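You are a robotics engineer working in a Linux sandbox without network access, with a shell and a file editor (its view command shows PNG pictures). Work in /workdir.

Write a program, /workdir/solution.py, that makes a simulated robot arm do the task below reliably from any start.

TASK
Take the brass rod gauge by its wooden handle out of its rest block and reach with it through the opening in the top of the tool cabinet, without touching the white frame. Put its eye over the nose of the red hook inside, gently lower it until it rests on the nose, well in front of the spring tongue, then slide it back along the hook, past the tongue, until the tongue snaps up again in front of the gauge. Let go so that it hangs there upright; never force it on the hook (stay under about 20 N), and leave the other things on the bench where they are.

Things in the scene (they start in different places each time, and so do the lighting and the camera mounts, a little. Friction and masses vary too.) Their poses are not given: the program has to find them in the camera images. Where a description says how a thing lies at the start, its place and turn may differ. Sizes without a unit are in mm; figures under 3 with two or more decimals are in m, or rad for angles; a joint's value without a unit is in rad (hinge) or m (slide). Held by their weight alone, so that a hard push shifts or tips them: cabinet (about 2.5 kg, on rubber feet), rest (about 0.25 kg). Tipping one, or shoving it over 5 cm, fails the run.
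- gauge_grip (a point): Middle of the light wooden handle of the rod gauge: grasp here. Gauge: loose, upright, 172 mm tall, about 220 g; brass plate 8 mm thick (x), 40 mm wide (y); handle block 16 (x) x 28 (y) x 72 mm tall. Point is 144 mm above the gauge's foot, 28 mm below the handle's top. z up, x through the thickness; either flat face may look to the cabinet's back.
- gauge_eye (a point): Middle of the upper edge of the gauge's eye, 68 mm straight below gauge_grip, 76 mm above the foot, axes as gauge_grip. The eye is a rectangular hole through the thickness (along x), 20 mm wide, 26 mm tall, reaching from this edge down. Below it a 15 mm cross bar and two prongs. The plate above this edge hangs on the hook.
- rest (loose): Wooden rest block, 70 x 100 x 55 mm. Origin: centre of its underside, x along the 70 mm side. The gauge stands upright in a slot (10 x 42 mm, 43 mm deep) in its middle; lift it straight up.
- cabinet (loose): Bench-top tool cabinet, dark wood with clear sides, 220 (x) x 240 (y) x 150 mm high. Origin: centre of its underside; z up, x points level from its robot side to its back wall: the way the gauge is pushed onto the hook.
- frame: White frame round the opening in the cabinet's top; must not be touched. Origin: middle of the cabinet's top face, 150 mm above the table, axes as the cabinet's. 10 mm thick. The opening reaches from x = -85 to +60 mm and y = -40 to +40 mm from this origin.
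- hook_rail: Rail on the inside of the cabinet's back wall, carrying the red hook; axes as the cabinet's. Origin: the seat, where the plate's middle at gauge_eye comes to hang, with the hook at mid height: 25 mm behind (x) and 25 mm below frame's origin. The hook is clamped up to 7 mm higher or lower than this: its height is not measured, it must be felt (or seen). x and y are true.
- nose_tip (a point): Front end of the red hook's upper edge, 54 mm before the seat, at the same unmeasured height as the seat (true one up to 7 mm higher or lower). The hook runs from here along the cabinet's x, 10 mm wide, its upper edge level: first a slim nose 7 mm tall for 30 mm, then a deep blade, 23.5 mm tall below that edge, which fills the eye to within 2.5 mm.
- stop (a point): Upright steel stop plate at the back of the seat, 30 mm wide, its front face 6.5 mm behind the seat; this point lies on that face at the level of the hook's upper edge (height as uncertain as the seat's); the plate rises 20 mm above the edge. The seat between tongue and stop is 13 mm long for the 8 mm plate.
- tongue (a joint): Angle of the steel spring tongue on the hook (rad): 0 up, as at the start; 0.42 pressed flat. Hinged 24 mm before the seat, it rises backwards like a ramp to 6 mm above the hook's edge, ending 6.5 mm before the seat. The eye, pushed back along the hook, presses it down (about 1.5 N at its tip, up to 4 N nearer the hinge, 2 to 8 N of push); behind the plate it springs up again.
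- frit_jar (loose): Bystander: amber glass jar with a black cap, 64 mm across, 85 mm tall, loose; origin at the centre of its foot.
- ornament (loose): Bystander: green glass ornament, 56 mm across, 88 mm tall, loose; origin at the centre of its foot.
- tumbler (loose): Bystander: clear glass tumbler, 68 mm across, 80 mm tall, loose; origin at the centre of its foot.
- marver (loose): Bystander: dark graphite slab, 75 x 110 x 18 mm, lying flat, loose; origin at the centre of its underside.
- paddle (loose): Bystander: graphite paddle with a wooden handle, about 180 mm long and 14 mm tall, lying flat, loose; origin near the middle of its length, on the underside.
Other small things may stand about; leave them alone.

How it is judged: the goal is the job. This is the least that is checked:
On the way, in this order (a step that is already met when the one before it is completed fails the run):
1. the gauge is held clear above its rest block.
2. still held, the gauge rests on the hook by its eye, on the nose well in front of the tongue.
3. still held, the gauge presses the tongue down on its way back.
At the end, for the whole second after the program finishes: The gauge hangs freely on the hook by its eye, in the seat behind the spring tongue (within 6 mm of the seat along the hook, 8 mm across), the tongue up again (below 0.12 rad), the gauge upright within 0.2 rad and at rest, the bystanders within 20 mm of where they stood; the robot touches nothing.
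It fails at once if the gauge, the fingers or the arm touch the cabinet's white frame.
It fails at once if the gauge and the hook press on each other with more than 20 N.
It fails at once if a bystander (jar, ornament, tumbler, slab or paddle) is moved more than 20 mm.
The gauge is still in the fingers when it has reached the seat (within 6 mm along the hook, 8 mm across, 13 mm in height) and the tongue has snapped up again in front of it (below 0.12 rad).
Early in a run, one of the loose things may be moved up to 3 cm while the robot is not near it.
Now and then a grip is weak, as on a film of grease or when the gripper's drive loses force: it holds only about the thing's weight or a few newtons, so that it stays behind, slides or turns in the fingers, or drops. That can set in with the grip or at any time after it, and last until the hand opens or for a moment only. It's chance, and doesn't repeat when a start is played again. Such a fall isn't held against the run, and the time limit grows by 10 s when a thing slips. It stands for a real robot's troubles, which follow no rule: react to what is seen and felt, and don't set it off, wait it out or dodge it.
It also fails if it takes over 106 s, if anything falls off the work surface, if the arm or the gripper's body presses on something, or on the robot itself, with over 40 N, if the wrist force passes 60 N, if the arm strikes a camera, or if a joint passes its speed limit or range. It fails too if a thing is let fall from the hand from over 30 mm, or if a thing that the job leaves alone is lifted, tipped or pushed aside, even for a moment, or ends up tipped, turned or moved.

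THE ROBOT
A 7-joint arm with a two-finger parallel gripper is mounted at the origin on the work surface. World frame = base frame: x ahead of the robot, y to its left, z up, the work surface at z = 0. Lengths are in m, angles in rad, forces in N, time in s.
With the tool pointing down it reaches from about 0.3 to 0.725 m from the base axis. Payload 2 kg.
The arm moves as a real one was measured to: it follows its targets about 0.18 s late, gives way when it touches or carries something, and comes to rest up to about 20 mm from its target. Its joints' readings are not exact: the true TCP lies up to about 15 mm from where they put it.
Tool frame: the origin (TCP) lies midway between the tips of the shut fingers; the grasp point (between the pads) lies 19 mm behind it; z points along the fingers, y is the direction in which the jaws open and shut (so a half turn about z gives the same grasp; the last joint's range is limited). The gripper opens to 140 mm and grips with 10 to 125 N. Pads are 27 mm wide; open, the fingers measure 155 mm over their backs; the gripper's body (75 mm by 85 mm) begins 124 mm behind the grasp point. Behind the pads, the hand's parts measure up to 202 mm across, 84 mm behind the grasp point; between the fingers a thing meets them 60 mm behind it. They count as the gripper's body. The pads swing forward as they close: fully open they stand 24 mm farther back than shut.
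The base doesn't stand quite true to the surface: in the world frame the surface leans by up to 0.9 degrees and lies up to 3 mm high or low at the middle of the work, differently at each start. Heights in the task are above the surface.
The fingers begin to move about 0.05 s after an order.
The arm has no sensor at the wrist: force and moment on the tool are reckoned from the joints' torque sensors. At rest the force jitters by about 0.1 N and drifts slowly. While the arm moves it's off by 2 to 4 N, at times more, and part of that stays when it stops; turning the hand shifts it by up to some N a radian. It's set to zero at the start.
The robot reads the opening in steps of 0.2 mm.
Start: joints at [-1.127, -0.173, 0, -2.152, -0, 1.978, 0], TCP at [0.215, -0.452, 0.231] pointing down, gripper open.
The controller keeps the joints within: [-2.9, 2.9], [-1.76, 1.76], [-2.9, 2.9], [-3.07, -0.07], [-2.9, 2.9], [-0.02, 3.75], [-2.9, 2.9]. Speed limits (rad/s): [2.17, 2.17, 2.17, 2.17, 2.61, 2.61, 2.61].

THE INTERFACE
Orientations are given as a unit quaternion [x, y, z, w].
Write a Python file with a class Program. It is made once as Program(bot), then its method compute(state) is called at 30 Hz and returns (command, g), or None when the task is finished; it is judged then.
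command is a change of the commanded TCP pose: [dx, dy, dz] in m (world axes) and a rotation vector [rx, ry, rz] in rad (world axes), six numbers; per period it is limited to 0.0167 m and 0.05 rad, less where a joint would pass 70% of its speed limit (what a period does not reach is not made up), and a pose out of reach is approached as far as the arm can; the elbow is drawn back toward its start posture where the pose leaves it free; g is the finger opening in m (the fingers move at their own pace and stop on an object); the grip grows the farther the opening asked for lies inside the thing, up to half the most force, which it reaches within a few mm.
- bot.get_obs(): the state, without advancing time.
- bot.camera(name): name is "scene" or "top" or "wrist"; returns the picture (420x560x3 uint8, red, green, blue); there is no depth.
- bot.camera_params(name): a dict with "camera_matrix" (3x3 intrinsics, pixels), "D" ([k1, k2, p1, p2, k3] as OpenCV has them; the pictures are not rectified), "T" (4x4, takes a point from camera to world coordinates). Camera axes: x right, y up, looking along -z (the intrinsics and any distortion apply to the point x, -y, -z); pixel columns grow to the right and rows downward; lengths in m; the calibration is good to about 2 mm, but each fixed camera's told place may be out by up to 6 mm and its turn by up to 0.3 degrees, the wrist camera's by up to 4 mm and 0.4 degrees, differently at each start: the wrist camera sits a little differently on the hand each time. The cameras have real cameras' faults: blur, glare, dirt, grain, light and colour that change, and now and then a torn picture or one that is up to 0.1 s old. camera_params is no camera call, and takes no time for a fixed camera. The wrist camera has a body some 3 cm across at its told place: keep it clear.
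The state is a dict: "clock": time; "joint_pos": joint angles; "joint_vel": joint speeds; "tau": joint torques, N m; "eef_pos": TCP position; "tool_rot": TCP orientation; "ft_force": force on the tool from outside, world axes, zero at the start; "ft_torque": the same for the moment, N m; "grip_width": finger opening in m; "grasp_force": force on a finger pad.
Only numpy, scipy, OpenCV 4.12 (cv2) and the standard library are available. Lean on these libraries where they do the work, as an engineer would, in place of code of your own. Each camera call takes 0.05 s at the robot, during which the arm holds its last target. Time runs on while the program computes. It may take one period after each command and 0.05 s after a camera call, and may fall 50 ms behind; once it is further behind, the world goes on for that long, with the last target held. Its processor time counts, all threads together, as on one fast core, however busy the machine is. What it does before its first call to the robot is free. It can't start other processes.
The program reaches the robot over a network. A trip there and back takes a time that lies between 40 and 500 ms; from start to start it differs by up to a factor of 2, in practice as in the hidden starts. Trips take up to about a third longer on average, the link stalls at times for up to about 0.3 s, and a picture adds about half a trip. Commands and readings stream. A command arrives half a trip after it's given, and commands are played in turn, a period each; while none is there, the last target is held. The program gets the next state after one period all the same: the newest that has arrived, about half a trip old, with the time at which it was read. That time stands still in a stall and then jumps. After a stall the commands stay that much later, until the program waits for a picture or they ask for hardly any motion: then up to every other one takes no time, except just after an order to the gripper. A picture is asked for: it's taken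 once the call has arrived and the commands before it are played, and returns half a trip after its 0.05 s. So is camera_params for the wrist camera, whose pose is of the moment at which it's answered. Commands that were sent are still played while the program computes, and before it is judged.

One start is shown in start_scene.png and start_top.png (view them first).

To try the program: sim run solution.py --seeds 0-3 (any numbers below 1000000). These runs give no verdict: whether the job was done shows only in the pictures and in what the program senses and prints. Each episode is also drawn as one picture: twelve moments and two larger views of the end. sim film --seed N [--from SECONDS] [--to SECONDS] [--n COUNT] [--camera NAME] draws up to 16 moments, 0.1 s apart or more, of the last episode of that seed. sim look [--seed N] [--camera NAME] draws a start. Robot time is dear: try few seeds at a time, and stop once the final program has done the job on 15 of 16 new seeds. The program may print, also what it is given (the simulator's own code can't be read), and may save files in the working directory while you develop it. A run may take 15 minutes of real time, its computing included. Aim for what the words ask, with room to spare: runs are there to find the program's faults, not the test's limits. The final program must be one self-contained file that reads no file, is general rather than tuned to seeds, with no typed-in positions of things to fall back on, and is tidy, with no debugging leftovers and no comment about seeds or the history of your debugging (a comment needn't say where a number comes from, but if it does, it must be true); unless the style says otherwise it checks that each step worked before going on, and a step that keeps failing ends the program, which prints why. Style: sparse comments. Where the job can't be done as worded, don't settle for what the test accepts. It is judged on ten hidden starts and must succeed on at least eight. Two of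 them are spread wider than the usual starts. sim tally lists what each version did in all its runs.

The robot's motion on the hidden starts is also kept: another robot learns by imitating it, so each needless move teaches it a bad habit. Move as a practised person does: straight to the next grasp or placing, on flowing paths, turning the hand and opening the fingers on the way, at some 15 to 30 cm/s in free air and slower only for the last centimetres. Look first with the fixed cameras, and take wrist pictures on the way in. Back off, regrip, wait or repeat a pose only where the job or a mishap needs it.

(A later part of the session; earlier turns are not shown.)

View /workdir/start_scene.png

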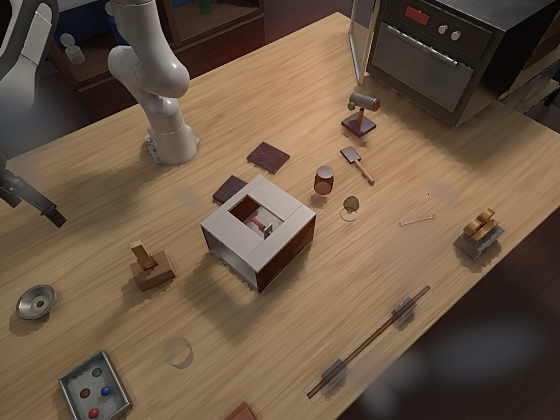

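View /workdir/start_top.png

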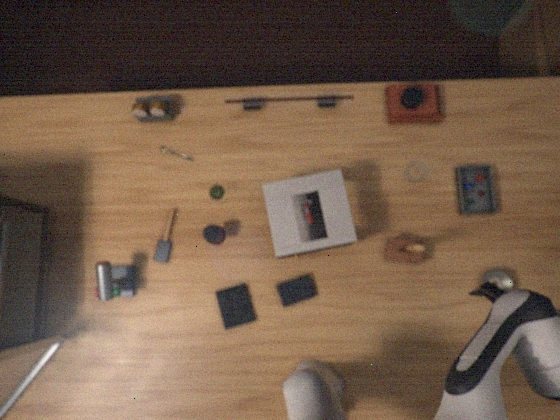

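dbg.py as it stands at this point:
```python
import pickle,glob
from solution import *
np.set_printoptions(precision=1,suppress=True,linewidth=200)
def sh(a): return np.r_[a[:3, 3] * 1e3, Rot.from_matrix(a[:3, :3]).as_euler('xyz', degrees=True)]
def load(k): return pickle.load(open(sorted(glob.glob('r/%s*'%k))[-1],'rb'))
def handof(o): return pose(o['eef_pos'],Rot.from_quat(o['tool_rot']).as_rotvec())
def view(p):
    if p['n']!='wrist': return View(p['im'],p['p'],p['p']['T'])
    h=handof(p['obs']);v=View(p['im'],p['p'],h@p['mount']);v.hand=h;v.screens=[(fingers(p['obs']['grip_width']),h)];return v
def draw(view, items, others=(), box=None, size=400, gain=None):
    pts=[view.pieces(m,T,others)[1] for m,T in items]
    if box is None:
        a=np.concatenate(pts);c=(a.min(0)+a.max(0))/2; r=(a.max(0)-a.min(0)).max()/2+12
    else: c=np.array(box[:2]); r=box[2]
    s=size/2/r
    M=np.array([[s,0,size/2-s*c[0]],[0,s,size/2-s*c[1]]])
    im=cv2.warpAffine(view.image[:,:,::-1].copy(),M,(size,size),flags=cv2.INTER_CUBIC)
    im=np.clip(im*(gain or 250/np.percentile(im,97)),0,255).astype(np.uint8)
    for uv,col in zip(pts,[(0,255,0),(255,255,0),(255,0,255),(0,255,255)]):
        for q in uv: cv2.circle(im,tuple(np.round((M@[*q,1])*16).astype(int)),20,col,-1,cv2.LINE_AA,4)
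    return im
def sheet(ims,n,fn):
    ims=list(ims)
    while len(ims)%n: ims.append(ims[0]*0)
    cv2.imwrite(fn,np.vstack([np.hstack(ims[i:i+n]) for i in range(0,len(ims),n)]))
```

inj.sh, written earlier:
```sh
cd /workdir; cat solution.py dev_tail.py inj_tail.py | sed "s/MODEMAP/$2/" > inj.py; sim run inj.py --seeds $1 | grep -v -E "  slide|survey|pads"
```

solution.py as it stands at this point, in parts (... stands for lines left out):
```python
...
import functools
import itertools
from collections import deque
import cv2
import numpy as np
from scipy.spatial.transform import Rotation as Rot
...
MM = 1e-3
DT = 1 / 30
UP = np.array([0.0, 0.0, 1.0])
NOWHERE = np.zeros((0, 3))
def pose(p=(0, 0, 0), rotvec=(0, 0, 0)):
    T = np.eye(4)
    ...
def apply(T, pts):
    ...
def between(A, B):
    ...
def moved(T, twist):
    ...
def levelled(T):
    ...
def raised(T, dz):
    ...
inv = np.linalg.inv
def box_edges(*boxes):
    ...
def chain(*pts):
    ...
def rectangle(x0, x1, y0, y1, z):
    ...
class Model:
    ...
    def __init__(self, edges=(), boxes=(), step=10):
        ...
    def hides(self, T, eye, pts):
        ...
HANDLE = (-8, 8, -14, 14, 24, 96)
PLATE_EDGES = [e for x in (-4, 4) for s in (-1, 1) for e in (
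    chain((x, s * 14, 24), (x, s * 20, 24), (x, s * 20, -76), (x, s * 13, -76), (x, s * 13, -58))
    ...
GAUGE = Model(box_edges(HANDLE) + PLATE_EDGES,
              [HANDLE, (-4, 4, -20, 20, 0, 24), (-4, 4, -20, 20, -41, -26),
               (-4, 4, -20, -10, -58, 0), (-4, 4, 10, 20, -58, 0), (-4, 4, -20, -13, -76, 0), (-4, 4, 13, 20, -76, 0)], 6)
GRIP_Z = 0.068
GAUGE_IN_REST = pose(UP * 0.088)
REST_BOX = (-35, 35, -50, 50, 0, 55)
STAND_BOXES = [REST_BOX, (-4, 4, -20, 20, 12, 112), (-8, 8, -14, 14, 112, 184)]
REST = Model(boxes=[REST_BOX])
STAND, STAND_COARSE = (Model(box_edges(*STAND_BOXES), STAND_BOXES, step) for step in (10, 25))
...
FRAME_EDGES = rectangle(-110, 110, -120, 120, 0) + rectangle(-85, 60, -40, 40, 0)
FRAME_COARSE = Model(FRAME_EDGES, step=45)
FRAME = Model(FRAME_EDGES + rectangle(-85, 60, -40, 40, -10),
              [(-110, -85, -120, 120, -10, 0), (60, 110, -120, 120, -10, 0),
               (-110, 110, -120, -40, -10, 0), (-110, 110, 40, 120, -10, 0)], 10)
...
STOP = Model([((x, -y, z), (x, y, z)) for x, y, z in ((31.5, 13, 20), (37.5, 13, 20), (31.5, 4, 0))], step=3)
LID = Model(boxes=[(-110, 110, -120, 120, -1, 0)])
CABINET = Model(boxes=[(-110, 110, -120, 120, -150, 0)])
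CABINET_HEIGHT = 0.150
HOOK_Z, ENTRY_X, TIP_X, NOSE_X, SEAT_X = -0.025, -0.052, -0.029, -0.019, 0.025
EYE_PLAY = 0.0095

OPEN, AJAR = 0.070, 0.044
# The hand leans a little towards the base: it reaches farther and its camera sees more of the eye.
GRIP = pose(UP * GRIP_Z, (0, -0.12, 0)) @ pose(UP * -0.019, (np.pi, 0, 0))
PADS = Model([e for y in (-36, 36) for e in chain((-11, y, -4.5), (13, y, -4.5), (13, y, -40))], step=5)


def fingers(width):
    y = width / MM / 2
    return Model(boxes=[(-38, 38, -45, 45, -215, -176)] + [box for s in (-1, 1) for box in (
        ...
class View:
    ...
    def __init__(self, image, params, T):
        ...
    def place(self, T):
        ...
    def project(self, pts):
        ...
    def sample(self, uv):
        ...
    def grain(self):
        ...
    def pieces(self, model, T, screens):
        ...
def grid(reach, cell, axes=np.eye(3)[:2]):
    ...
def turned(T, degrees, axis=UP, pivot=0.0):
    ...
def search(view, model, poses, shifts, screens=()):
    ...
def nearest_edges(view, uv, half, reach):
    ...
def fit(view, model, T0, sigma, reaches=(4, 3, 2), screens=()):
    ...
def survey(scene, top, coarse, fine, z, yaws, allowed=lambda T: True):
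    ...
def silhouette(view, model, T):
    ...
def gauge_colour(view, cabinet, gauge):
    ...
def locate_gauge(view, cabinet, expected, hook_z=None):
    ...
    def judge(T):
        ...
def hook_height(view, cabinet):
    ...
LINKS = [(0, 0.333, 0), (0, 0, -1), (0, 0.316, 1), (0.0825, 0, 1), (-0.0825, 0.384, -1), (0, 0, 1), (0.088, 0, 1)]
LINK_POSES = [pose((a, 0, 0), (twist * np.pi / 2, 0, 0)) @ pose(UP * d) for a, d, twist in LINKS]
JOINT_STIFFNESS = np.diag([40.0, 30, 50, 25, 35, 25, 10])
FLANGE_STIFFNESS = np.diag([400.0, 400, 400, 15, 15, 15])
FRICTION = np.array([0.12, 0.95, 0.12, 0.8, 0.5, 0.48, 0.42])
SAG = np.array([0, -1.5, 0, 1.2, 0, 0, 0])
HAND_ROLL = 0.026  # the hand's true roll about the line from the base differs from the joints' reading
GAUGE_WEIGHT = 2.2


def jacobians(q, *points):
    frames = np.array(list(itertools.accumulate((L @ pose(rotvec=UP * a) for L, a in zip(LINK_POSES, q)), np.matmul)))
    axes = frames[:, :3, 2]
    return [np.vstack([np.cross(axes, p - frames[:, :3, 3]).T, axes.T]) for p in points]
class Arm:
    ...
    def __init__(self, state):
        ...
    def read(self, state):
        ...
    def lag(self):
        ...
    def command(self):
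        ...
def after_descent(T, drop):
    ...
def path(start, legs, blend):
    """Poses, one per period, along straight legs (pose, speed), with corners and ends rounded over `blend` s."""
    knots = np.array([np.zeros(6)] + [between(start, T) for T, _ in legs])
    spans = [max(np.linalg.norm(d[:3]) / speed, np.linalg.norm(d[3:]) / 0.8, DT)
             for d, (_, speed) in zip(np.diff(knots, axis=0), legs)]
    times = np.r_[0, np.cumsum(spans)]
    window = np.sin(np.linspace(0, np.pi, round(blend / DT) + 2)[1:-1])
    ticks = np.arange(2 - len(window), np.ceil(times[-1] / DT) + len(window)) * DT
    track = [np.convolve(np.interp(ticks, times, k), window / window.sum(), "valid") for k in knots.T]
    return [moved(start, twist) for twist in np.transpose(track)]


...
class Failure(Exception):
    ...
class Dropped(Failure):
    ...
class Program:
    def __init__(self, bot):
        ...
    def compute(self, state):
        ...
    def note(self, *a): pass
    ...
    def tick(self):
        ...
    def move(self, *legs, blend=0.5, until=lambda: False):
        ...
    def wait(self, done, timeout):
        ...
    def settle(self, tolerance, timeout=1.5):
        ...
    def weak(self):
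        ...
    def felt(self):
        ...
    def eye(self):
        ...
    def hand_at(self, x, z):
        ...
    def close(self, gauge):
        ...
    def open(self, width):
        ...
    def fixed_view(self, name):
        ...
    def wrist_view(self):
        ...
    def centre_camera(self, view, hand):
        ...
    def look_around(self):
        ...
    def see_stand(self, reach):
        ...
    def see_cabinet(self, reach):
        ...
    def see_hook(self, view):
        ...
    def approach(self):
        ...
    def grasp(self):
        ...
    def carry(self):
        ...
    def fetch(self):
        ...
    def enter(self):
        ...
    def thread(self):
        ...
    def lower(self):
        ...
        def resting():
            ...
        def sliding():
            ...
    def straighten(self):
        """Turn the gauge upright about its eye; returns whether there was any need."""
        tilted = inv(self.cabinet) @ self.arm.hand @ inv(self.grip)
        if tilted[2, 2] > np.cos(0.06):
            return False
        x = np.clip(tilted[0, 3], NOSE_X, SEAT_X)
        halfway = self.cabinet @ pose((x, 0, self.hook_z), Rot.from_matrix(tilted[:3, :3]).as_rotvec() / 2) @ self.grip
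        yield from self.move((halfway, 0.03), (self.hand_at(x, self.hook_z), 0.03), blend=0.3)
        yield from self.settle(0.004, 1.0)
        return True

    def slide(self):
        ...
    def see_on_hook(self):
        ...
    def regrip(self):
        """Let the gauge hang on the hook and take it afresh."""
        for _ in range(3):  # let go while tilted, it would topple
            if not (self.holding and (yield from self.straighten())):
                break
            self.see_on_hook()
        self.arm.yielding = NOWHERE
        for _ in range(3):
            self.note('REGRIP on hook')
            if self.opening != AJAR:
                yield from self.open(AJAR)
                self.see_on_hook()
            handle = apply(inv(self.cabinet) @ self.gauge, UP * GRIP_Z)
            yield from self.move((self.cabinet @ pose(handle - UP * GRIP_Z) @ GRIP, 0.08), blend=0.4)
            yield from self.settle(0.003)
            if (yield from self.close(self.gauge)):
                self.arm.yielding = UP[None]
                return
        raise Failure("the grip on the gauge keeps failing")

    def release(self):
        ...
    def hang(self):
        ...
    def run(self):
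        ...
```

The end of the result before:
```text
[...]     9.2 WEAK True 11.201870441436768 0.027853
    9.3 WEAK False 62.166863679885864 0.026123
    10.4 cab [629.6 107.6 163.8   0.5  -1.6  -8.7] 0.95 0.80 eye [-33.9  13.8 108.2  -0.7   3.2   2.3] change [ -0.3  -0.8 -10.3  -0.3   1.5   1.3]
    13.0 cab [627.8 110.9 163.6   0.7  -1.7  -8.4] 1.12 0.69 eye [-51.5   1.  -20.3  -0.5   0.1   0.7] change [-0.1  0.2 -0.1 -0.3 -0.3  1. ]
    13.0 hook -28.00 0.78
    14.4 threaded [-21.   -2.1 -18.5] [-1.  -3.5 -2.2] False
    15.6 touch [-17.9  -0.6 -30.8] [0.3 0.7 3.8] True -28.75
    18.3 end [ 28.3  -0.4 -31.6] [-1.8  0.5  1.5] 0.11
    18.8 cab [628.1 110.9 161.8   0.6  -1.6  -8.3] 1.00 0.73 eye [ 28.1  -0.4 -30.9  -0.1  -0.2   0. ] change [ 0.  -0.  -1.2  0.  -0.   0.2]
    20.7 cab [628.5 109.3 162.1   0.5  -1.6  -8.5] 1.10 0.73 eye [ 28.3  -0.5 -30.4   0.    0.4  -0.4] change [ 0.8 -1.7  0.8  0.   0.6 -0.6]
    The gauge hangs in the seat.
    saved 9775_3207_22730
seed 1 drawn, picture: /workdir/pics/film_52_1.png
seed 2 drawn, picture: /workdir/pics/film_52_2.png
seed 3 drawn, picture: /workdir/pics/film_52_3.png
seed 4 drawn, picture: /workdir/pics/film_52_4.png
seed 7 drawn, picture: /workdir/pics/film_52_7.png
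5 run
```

```bash
cd /workdir; sim film --seed 1 --from 19.5 --to 28.5 --n 16 --camera wrist; python - <<'E'
from dbg import *
log,pics,notes=load('10051')
cab=[a[1] for _,k,a in notes if a[0]=='cab'][2]
for l in log[::5]:
    s=l[0]
    if s['clock']>19.3: print('%.2f'%s['clock'],sh(inv(cab)@handof(s)@inv(GRIP)@pose(UP*.068)),sh(inv(cab)@l[1]@inv(GRIP)@pose(UP*.068)),s['ft_force'],s['grip_width'],round(s['grasp_force']))
E
```

```bash
cd /workdir; ls -t pics | head -3; cp pics/$(ls -t pics | grep part | head -1) pics/y.png
```

View /workdir/pics/y.png

```text
picture: /workdir/pics/part_3_1.png
19.31 [20.4 -1.2 35.9 -0.2 -1.1 -0. ] [30.6 -1.4 38.4 -0.2 -1.5 -0.2] [1.  6.6 0.4] 0.027853 62
19.48 [24.4 -1.3 35.1 -0.2 -1.1 -0. ] [27.6 -1.4 38.4 -0.2 -1.5 -0.2] [0.5 5.4 0.6] 0.027853 5
19.64 [25.8 -1.2 34.8 -0.2 -1.2 -0. ] [22.4 -1.4 38.4 -0.2 -1.5 -0.2] [-1.   5.9  1.4] 0.026815000000000002 61
20.25 [23.5 -1.2 35.4 -0.3 -1.6 -0.1] [20.3 -1.  38.2 -0.2 -3.7 -0.2] [ 1.   5.9 -1.4] 0.027161 42
20.42 [23.5 -1.2 35.4 -0.3 -1.6 -0.1] [ 14.   -0.1  38.    0.1 -10.2  -0.3] [ 1.2  6.3 -1.6] 0.027161 42
20.57 [26.  -2.4 35.6 -0.5 -2.9 -0.2] [  7.6  -0.2  38.7   0.4 -15.7  -0.5] [1.3 6.1 0.5] 0.027161 41
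20.75 [32.1 -3.7 36.1 -0.2 -8.5 -0.3] [  4.   -0.3  39.1   0.5 -18.7  -0.6] [-0.6  6.8  1.9] 0.027161 40
20.92 [ 25.8  -4.2  39.    0.5 -14.2  -0.4] [  3.8  -0.3  39.1   0.5 -18.9  -0.6] [0.  7.5 0.7] 0.026642 64
21.08 [ 15.5  -3.9  40.6   0.6 -17.7  -0.6] [  3.8  -0.3  39.1   0.5 -18.9  -0.6] [0.9 6.1 2.5] 0.026642 64
21.25 [ 11.   -3.1  40.5   0.3 -17.3  -0.5] [  3.8  -0.3  39.1   0.5 -18.9  -0.6] [3.4 6.3 1.8] 0.026642 64
21.42 [  8.1  -1.8  40.2   0.2 -16.3  -0.3] [  3.8  -0.3  39.1   0.5 -18.9  -0.6] [1.9 6.5 2.5] 0.026642 64
22.02 [  7.6  -1.2  40.1  -0.  -16.   -0.2] [  2.4   0.1  39.9   0.5 -20.1  -0.5] [1.5 6.1 3.3] 0.026642 64
22.18 [  7.7  -1.2  40.1  -0.  -16.   -0.2] [ -2.2   1.   41.8   0.6 -24.   -0.3] [1.3 6.3 3.1] 0.026642 64
22.34 [  7.6  -1.1  40.4  -0.1 -16.7  -0.3] [ -7.8   0.8  42.9   0.9 -28.5  -0.4] [0.8 6.5 3.1] 0.026642 64
22.52 [  8.3   0.8  42.    0.5 -20.6  -0.2] [-10.3   0.7  43.2   1.  -30.5  -0.4] [-0.3  5.7  3.6] 0.026642 64
22.68 [  4.3   1.3  43.5   1.3 -25.6  -0.4] [-10.4   0.7  43.2   1.  -30.6  -0.4] [0.1 7.  2.4] 0.026642 64
22.85 [ -3.4   0.4  44.3   1.2 -28.5  -0.3] [-10.4   0.7  43.2   1.  -30.6  -0.4] [-0.1  6.5  2.5] 0.026642 64
23.45 [ -6.1   1.1  44.2   0.5 -27.8  -0.2] [-10.4   0.7  43.2   1.  -30.6  -0.4] [1.1 7.4 3.2] 0.026642 64
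23.62 [ -6.1   1.1  44.2   0.5 -27.8  -0.2] [-10.4   0.7  43.2   1.  -30.6  -0.4] [1.1 7.4 3.2] 0.026642 64
24.23 [ -7.9   1.4  41.9   0.6 -27.6  -0.3] [-10.5   0.7  43.2   1.  -29.7  -0.4] [-0.6  6.7  2.9] 0.043942 0
24.41 [ -7.9   1.4  41.8   0.6 -27.6  -0.3] [-11.2   0.7  43.    0.9 -25.   -0.2] [-0.7  6.8  3. ] 0.043942 0
24.57 [ -8.1   1.3  41.7   0.7 -27.6  -0.3] [-12.1   0.7  42.4   0.8 -17.6  -0.1] [-0.6  6.8  2.9] 0.043942 0
24.73 [-12.4   2.7  40.    0.7 -24.9   0.2] [-12.9   0.8  41.5   0.8  -9.9   0.1] [-1.   5.1  1.5] 0.043942 0
24.91 [-18.2   6.8  43.6   1.1 -18.9   0.4] [-13.5   0.8  40.4   0.7  -3.1   0.3] [1.4 6.4 0.8] 0.043942 0
25.07 [-22.4   9.1  47.    1.4 -12.1   0.6] [-13.8   0.8  39.9   0.7  -0.2   0.3] [2.1 6.6 1.1] 0.043942 0
25.23 [-24.5   9.   47.6   1.6  -5.3   0.7] [-13.8   0.8  39.8   0.7  -0.    0.3] [1.2 7.4 1.5] 0.043942 0
25.40 [-20.4   6.5  44.8   1.4  -0.5   0.6] [-13.8   0.8  39.8   0.7  -0.    0.3] [0.7 6.2 1.6] 0.043942 0
25.57 [-13.7   2.5  39.    1.1   1.2   0.4] [-13.8   0.8  39.8   0.7  -0.    0.3] [1.5 7.5 0.5] 0.043942 0
25.74 [-9.9 -0.9 36.   0.8  1.7  0.3] [-13.8   0.8  39.8   0.7  -0.    0.3] [2.5 7.3 1.1] 0.043942 0
25.90 [-8.8 -2.1 36.   0.6  1.6  0.2] [-13.8   0.8  39.8   0.7  -0.    0.3] [0.7 8.7 0.5] 0.043942 0
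26.06 [-8.4 -2.4 36.5  0.6  1.6  0.2] [-13.8   0.8  39.8   0.7  -0.    0.3] [ 2.1  7.  -0.3] 0.043942 0
26.24 [-7.7 -2.7 38.1  0.5  1.2  0.2] [-13.8   0.8  39.8   0.7  -0.    0.3] [ 1.3  8.  -1. ] 0.043942 0
26.41 [-8.4 -2.5 39.2  0.4  0.9  0.2] [-13.8   0.8  39.8   0.7  -0.    0.3] [ 1.7  6.4 -1.2] 0.043942 0
26.56 [-9.5 -2.2 39.8  0.3  0.7  0.2] [-13.8   0.8  39.8   0.7  -0.    0.3] [ 1.9  6.3 -1.1] 0.043942 0
26.74 [-11.1  -1.7  40.1   0.2   0.5   0.2] [-13.8   0.8  39.8   0.7  -0.    0.3] [2.5 5.8 0.2] 0.043942 0
26.90 [-12.4  -1.3  40.2   0.2   0.4   0.2] [-13.8   0.8  39.8   0.7  -0.    0.3] [2.7 6.4 0.4] 0.043942 0
27.07 [-13.6  -1.   40.1   0.2   0.3   0.2] [-13.8   0.8  39.8   0.7  -0.    0.3] [2.7 6.3 0.1] 0.009169 0
27.24 [-14.4  -0.8  40.1   0.2   0.3   0.2] [-13.8   0.8  39.8   0.7  -0.    0.3] [ 2.8  5.9 -0.5] 0.0 0
27.41 [-14.8  -0.6  40.1   0.1   0.3   0.2] [-13.8   0.8  39.8   0.7  -0.    0.3] [ 2.5  6.4 -0.9] 0.0 0
27.56 [-15.   -0.6  40.1   0.1   0.3   0.2] [-13.8   0.8  39.8   0.7  -0.    0.3] [ 2.5  6.1 -1. ] 0.0 0
27.73 [-15.   -0.6  40.1   0.1   0.3   0.2] [-13.8   0.8  39.8   0.7  -0.    0.3] [ 2.4  6.1 -0.7] 0.0 0
27.91 [-15.   -0.5  40.1   0.2   0.3   0.2] [-13.8   0.8  39.8   0.7  -0.    0.3] [ 2.5  6.5 -1. ] 0.0 0
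28.07 [-14.9  -0.2  40.1   0.2   0.3   0.1] [-13.8   0.8  39.8   0.7  -0.    0.3] [ 2.8  6.  -0.6] 0.0 0
28.24 [-14.8   0.2  40.1   0.3   0.2   0.1] [-13.8   0.8  39.8   0.7  -0.    0.3] [ 3.4  6.1 -0.9] 0.028545 0
```

```text
part_3_1.png
film_52_7.png
film_52_4.png
```

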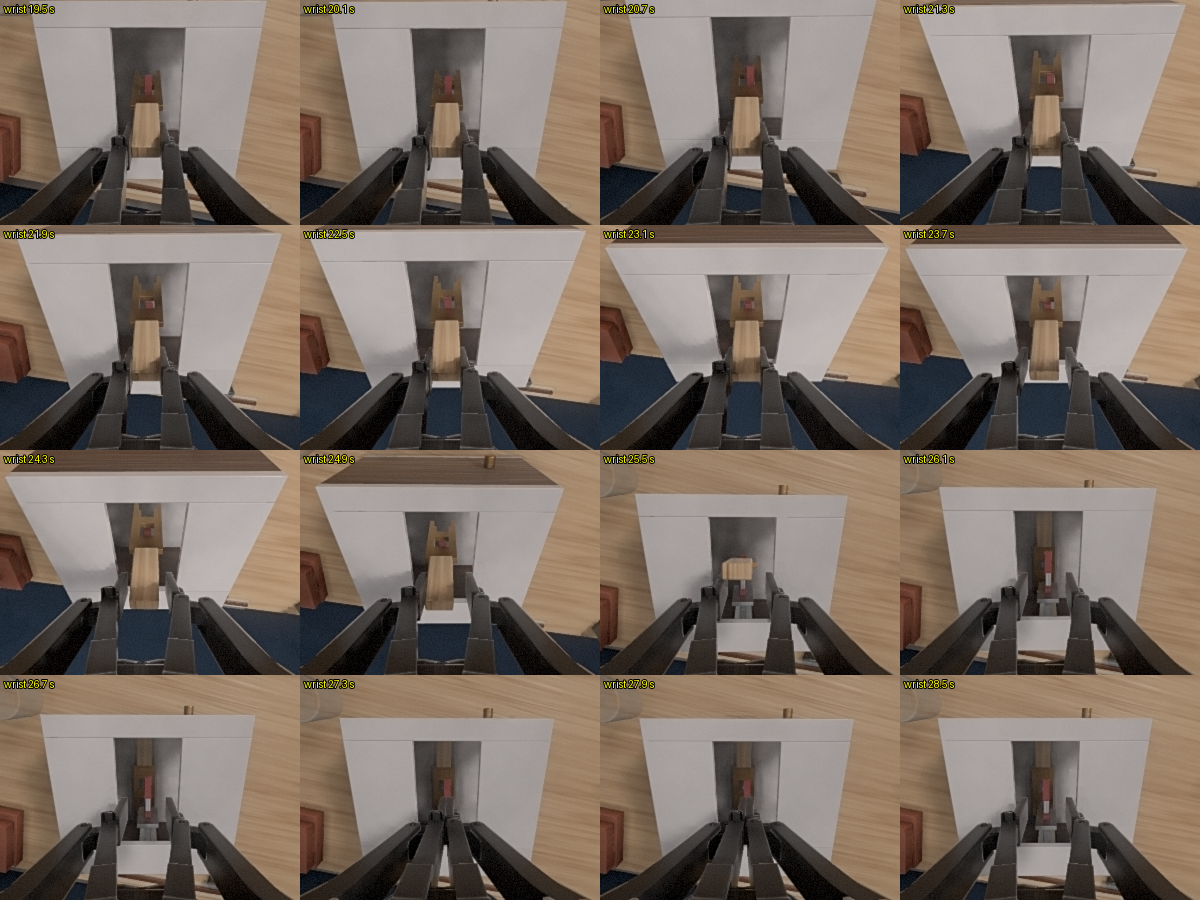

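```bash
cd /workdir; python - <<'E'
s=open('solution.py').read()
def rep(a,b):
    global s
    assert a in s,a
    s=s.replace(a,b)
rep('''    spans = [max(np.linalg.norm(d[:3]) / speed, np.linalg.norm(d[3:]) / 0.8, DT)
''','''    spans = [max(np.linalg.norm(d[:3]) / speed, HAND_LENGTH * np.linalg.norm(d[3:]) / speed, DT)
''')
rep("GAUGE_WEIGHT = 2.2","HAND_LENGTH = 0.35\nGAUGE_WEIGHT = 2.2")
rep("(halfway, 0.03), (self.hand_at(x, self.hook_z), 0.03), blend=0.3)","(halfway, 0.05), (self.hand_at(x, self.hook_z), 0.05), blend=0.7)")
rep('''            handle = apply(inv(self.cabinet) @ self.gauge, UP * GRIP_Z)
            yield from self.move((self.cabinet @ pose(handle - UP * GRIP_Z) @ GRIP, 0.08), blend=0.4)
''','''            shift = apply(self.gauge, UP * GRIP_Z) - apply(self.arm.ref, -UP * PAD_DEPTH)
            yield from self.move((pose(shift) @ self.arm.ref, 0.06))
''')
rep("pose(UP * -0.019, (np.pi, 0, 0))","pose(-UP * PAD_DEPTH, (np.pi, 0, 0))")
rep("OPEN, AJAR = 0.070, 0.044","OPEN, AJAR, PAD_DEPTH = 0.070, 0.046, 0.019")
open('solution.py','w').write(s)
E
bash inj.sh 1,2,3,8 "{10051:'slidemg',10068:'slideg',9937:'threadg',10286:'thread'}"
```

```text
seed 1: ran (30.94 s, 1.39 s of it while the program computed)
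  peaks (forces smoothed over 0.04 s; joint_speed as a share of its limit): {'wrist_N': 3.19, 'joint_speed': 0.34}
  printed:
    5.7 stand [525.  353.    7.2  -0.5  -1.9   1.2] 0.56 [ 0.   0.  88.   0.1 -0.  -0.1] 0.55
    7.4 stand [524.7 356.4   7.5  -0.3  -2.1   1.1] 0.53 [-0.2 -0.2 87.9 -0.1  0.2  0.2] 0.55
    7.4 miss [-0.6  1.2  2. ]
    8.4 WEAK True 39.24219310283661 0.027161
    11.8 cab [720.2 -57.6 158.4  -1.4  -0.5  11.9] 1.11 0.83 eye [-61.4  16.1 125.    0.6   1.5   0.6] change [-0.3 -0.4 -0.9 -0.8  1.  -0.4]
    14.1 cab [719.1 -54.3 158.4  -1.2  -0.6  12.2] 1.12 0.70 eye [-50.    0.9 -20.7   0.    0.6   0.3] change [ 0.1 -0.  -0.9  0.   0.3  0.6]
    14.1 hook -29.50 0.66
    15.4 threaded [-21.8   2.1 -18.9] [-0.6 -1.   0.3] False
    16.6 touch [-17.2   1.1 -30.2] [-0.8  0.8  3.8] True -29.00
    INJECT slidemg 17.4417
    17.5 WEAK False 62.0 0.027161
    18.8 end [ 20.8  -1.  -33.2] [ 0.8 -1.8 -2.5] 0.00
    18.8 WEAK True 5.1091307401657104 0.027853
    19.0 WEAK False 60.83777904510498 0.026815000000000002
    19.4 cab [719.2 -53.5 157.4  -1.2  -0.4  12.1] 1.39 0.72 eye [ -1.1  -1.9 -29.5   0.2  18.1   0.5] change [-26.2   0.1   3.3   0.3  18.4   0.4]
    22.8 cab [717.7 -51.8 158.9  -0.7  -0.7  12.3] 1.18 0.70 eye [ -1.1  -1.3 -30.4  -0.5   2.6  -1.1] change [-0.3  0.  -0.1  0.   0.  -0.8]
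    22.8 REGRIP on hook
    23.5 cab [717.9 -52.  159.1  -0.6  -0.8  12.3] 1.14 0.70 eye [ -2.6  -0.5 -30.1  -0.2   1.4  -2.6] change [-1.3  0.5  0.4  0.4 -1.4 -1.5]
    26.9 end [ 27.3  -0.3 -30.7] [-2.4 -0.9  2.3] 0.25
    27.4 cab [719.2 -51.3 158.6  -0.6  -0.1  12.4] 1.11 0.76 eye [ 27.5  -1.4 -29.6  -0.7   0.4   1. ] change [ 1.2 -0.7  0.2 -0.6  1.1  0.8]
    29.4 cab [718.7 -53.2 158.7  -0.8  -0.3  12.2] 1.12 0.69 eye [ 26.2  -1.5 -29.5   0.3   0.5   0.8] change [-2.1 -1.9  0.3  0.7 -0.1 -0.4]
    The gauge hangs in the seat.
    saved 10051_3122_22796
seed 2: ran (25.15 s, 1.33 s of it while the program computed)
  peaks (forces smoothed over 0.04 s; joint_speed as a share of its limit): {'wrist_N': 3.1, 'joint_speed': 0.38}
  printed:
    5.6 stand [474.9 415.8  10.9   1.2  -1.2 -10.2] 0.67 [-0.2  0.2 88.   0.2  0.2  0. ] 0.56
    7.3 stand [473.  417.1  11.    1.3  -1.3  -9.9] 0.70 [-0.1  0.1 87.9  0.   0.1 -0. ] 0.60
    7.3 miss [-0.5 -0.8  2.2]
    11.2 cab [602.2 -13.  158.1  -0.6  -1.3 -12.9] 0.91 0.82 eye [-65.1 -12.5 131.1   0.5   0.7   1.2] change [-0.   0.2 -0.2  0.2 -0.3 -0.2]
    13.3 cab [599.9  -9.7 157.8   0.   -1.3 -12.6] 0.87 0.75 eye [-49.3  -1.1 -13.7  -1.    0.   -0.3] change [ 0.1 -0.1 -0.1  0.   0.1 -0.4]
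    13.3 hook -24.50 0.41
    14.6 threaded [-21.1   1.5 -14.7] [ 0.5  1.1 -0.4] False
    15.6 touch [-19.9   0.9 -23.6] [-2.8 -0.1  7. ] True -24.50
    INJECT slideg 16.4667
    18.3 end [ 25.4  -0.3 -28. ] [ 1.2  0.1 -3.8] 0.44
    18.9 cab [599.5  -9.1 156.6   0.2  -1.4 -12.5] 1.10 0.66 eye [ -0.7  -0.6 -23.1  -0.5  19.2  -0.5] change [-26.6   0.2   3.3  -0.3  18.7  -0.1]
    22.3 cab [599.5  -6.6 158.6   1.   -1.3 -12.2] 1.07 0.75 eye [ -2.   -2.8 -23.1  -0.5   0.7  -0.4] change [-1.5  0.   1.   0.   0.2 -0.2]
    22.3 REGRIP on hook
    22.9 cab [599.5  -6.7 158.5   1.   -1.2 -12.2] 0.62 0.75 eye [ -0.8  -2.7 -24.6   0.5  -0.8  -2. ] change [ 1.3 -0.  -1.7  1.  -1.4 -1.6]
    23.3 cab [599.7  -6.4 158.7   1.   -1.2 -12.2] 0.59 0.75 eye [ -0.6  -2.6 -24.7   0.2  -0.6  -1.3] change [ 1.5  0.4 -1.7  0.7 -1.2 -0.9]
    23.6 cab [599.7  -6.4 158.7   1.   -1.2 -12.2] 0.62 0.75 eye [ -0.8  -2.7 -24.5   0.6  -0.6  -1.9] change [ 1.4  0.4 -1.4  1.1 -1.2 -1.5]
    Stopped: the wrist camera does not find the gauge and the cabinet's frame.
    saved 10068_2959_22789
seed 3: ran (30.75 s, 1.47 s of it while the program computed)
  peaks (forces smoothed over 0.04 s; joint_speed as a share of its limit): {'wrist_N': 3.56, 'joint_speed': 0.24}
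  printed:
    4.1 stand [ 392.1 -249.2    2.3   -1.3   -0.9    8.4] 0.62 [-0.2  0.2 88.   0.2  0.1  0.1] 0.62
    5.8 stand [ 392.8 -246.8    2.2   -1.1   -0.8    8.9] 0.66 [-0.2  0.1 88.   0.1  0.1  0.1] 0.66
    5.8 miss [0.9 0.9 0.2]
    9.7 cab [672.8  33.  162.2  -1.5  -1.9   1.2] 1.04 0.77 eye [-71.    3.  117.1   2.1   1.    1.5] change [ 0.4 -0.6 -0.3  0.2 -0.7 -0.1]
    12.0 cab [675.2  37.7 161.1  -0.9  -1.9   1.7] 1.14 0.73 eye [-53.5  -0.2 -22.2  -0.3   0.5  -0.2] change [ 0.1  0.2 -0.1  0.   0.2  0.2]
    12.0 hook -32.00 0.61
    INJECT threadg 13.1
    13.5 threaded [-21.   -0.8 -22.7] [-0.5 -0.5  0. ] False
    14.6 touch [-17.5  -1.6 -31.1] [-1.4  0.4  3.1] True -32.00
    17.2 end [ 26.5   0.1 -35.5] [ 0.8  1.1 -0.2] 0.20
    17.8 cab [675.   38.3 159.9  -0.7  -2.    1.6] 1.40 0.67 eye [ -1.1  -0.6 -30.8  -0.8  19.4   0.4] change [-27.6   0.4   3.2  -0.3  19.    0.2]
    21.2 cab [673.6  41.1 160.9  -0.1  -2.2   1.9] 1.16 0.71 eye [ -3.7  -1.  -30.1  -0.2   4.5  -1.1] change [-3.1 -0.2  1.7 -0.1  1.7 -0.9]
    22.7 cab [673.6  41.7 161.    0.   -2.2   2. ] 1.14 0.74 eye [ -3.1   0.2 -30.   -0.1   0.4  -0.4] change [-0.1 -0.1  0.2  0.  -0.1 -0.2]
    22.7 REGRIP on hook
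    23.5 cab [673.8  41.6 160.9  -0.   -2.    2. ] 1.14 0.76 eye [ -3.2   0.2 -29.8  -0.2   0.1  -0.5] change [-0.  -0.   0.1 -0.1 -0.  -0.2]
    26.7 end [ 27.2   1.  -30.2] [-1.9  0.2  1.6] 0.15
    27.2 cab [673.7  41.7 160.6   0.1  -1.9   1.9] 1.08 0.75 eye [ 26.5   1.1 -28.7  -0.1   0.   -0.3] change [-0.6  0.1  1.1 -0.1  0.1 -0.2]
    29.2 cab [674.5  40.5 161.   -0.3  -2.2   1.8] 1.05 0.66 eye [ 26.3   0.7 -30.    0.    0.4   0.4] change [ 0.7 -1.8 -0.8 -0.2  0.1  0.7]
    The gauge hangs in the seat.
    saved 9937_3052_22793
seed 8: ran (26.64 s, 1.47 s of it while the program computed)
  peaks (forces smoothed over 0.04 s; joint_speed as a share of its limit): {'wrist_N': 2.93, 'joint_speed': 0.28}
  printed:
    4.2 stand [ 572.7 -421.3    9.5   -0.9   -0.3  -16.2] 0.56 [-0.4  0.  88.  -0.   0.1  0.1] 0.53
    5.9 stand [ 574.6 -421.    10.6   -1.1   -0.8  -16.6] 0.56 [-0.3 -0.  88.  -0.   0.2  0.1] 0.46
    5.9 miss [-0.8  0.6  2.8]
    10.3 cab [643.8 104.1 159.4   0.1  -1.4   7.2] 1.03 0.81 eye [-74.5  -4.8 129.1   1.    1.    1. ] change [ 0.7  0.2 -0.5  0.8  0.  -0.2]
    12.8 cab [641.7 107.9 159.6  -0.1  -1.3   7.6] 0.99 0.69 eye [-49.7   0.8 -12.3   0.3  -0.    0.3] change [ 0.3 -0.1 -0.5 -0.  -0.   0.4]
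    12.8 hook -21.00 0.63
    INJECT thread 13.825
    14.1 WEAK True 36.28483772277832 0.027161
    14.2 threaded [-21.3   1.1 -11.3] [-1.3  0.8 -2.1] False
    15.1 touch [-18.8   0.2 -20. ] [-1.2 -0.6  7.5] False -21.00
    15.5 cab [642.9 108.4 158.6  -0.1  -0.9   7.4] 1.10 0.73 eye [-18.   -0.4 -19.7   0.3  -0.7  -0.5] change [ 0.2 -0.  -0.4  0.2 -0.1 -0.8]
    15.5 REGRIP on hook
    15.1 WEAK False 5.158047527074814 0.027853
    16.2 cab [641.1 108.2 157.1  -0.2  -0.8   7.4] 1.19 0.73 eye [-16.2  -0.3 -21.8  -0.    0.2  -0.3] change [-0.1  0.1 -3.6 -0.4  1.1  0.2]
    17.8 end [-16.3  -0.9 -21.9] [ 0.1 -0.1  0.4] 0.00
    17.8 WEAK True 14.024035334587097 0.02768
    18.4 cab [642.4 108.5 158.8  -0.1  -0.9   7.4] 1.07 0.70 eye [-17.   -1.4 -19.6  -0.1   0.6   0.3] change [ 0.2 -0.5  4.6  0.1  0.1  0.6]
    18.4 REGRIP on hook
    18.0 WEAK False 4.16573591530323 0.027853
    19.1 cab [642.4 108.7 158.6  -0.1  -0.8   7.4] 1.15 0.71 eye [-16.3  -1.3 -21.4  -0.2   0.7  -0.2] change [ 0.7  0.2 -1.8 -0.2  0.3 -0.5]
    22.7 end [ 28.1  -1.1 -21.7] [1.5 1.8 0.8] 0.03
    23.2 cab [642.4 109.2 158.4  -0.1  -1.    7.5] 1.06 0.67 eye [ 27.8  -1.6 -20.8  -0.    0.   -0.4] change [-0.2 -0.   0.7  0.3 -0.4 -0.3]
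    25.1 cab [642.7 107.7 158.5   0.1  -1.2   7.2] 1.16 0.72 eye [ 27.8  -1.6 -20.7   0.7   0.2  -0.8] change [ 0.2 -1.6  0.2  0.9  0.1 -0.6]
    The gauge hangs in the seat.
    saved 10286_2912_22790
seed 1 drawn, picture: /workdir/pics/film_56_1.png
seed 2 drawn, picture: /workdir/pics/film_56_2.png
seed 3 drawn, picture: /workdir/pics/film_56_3.png
seed 8 drawn, picture: /workdir/pics/film_56_8.png
4 run
```

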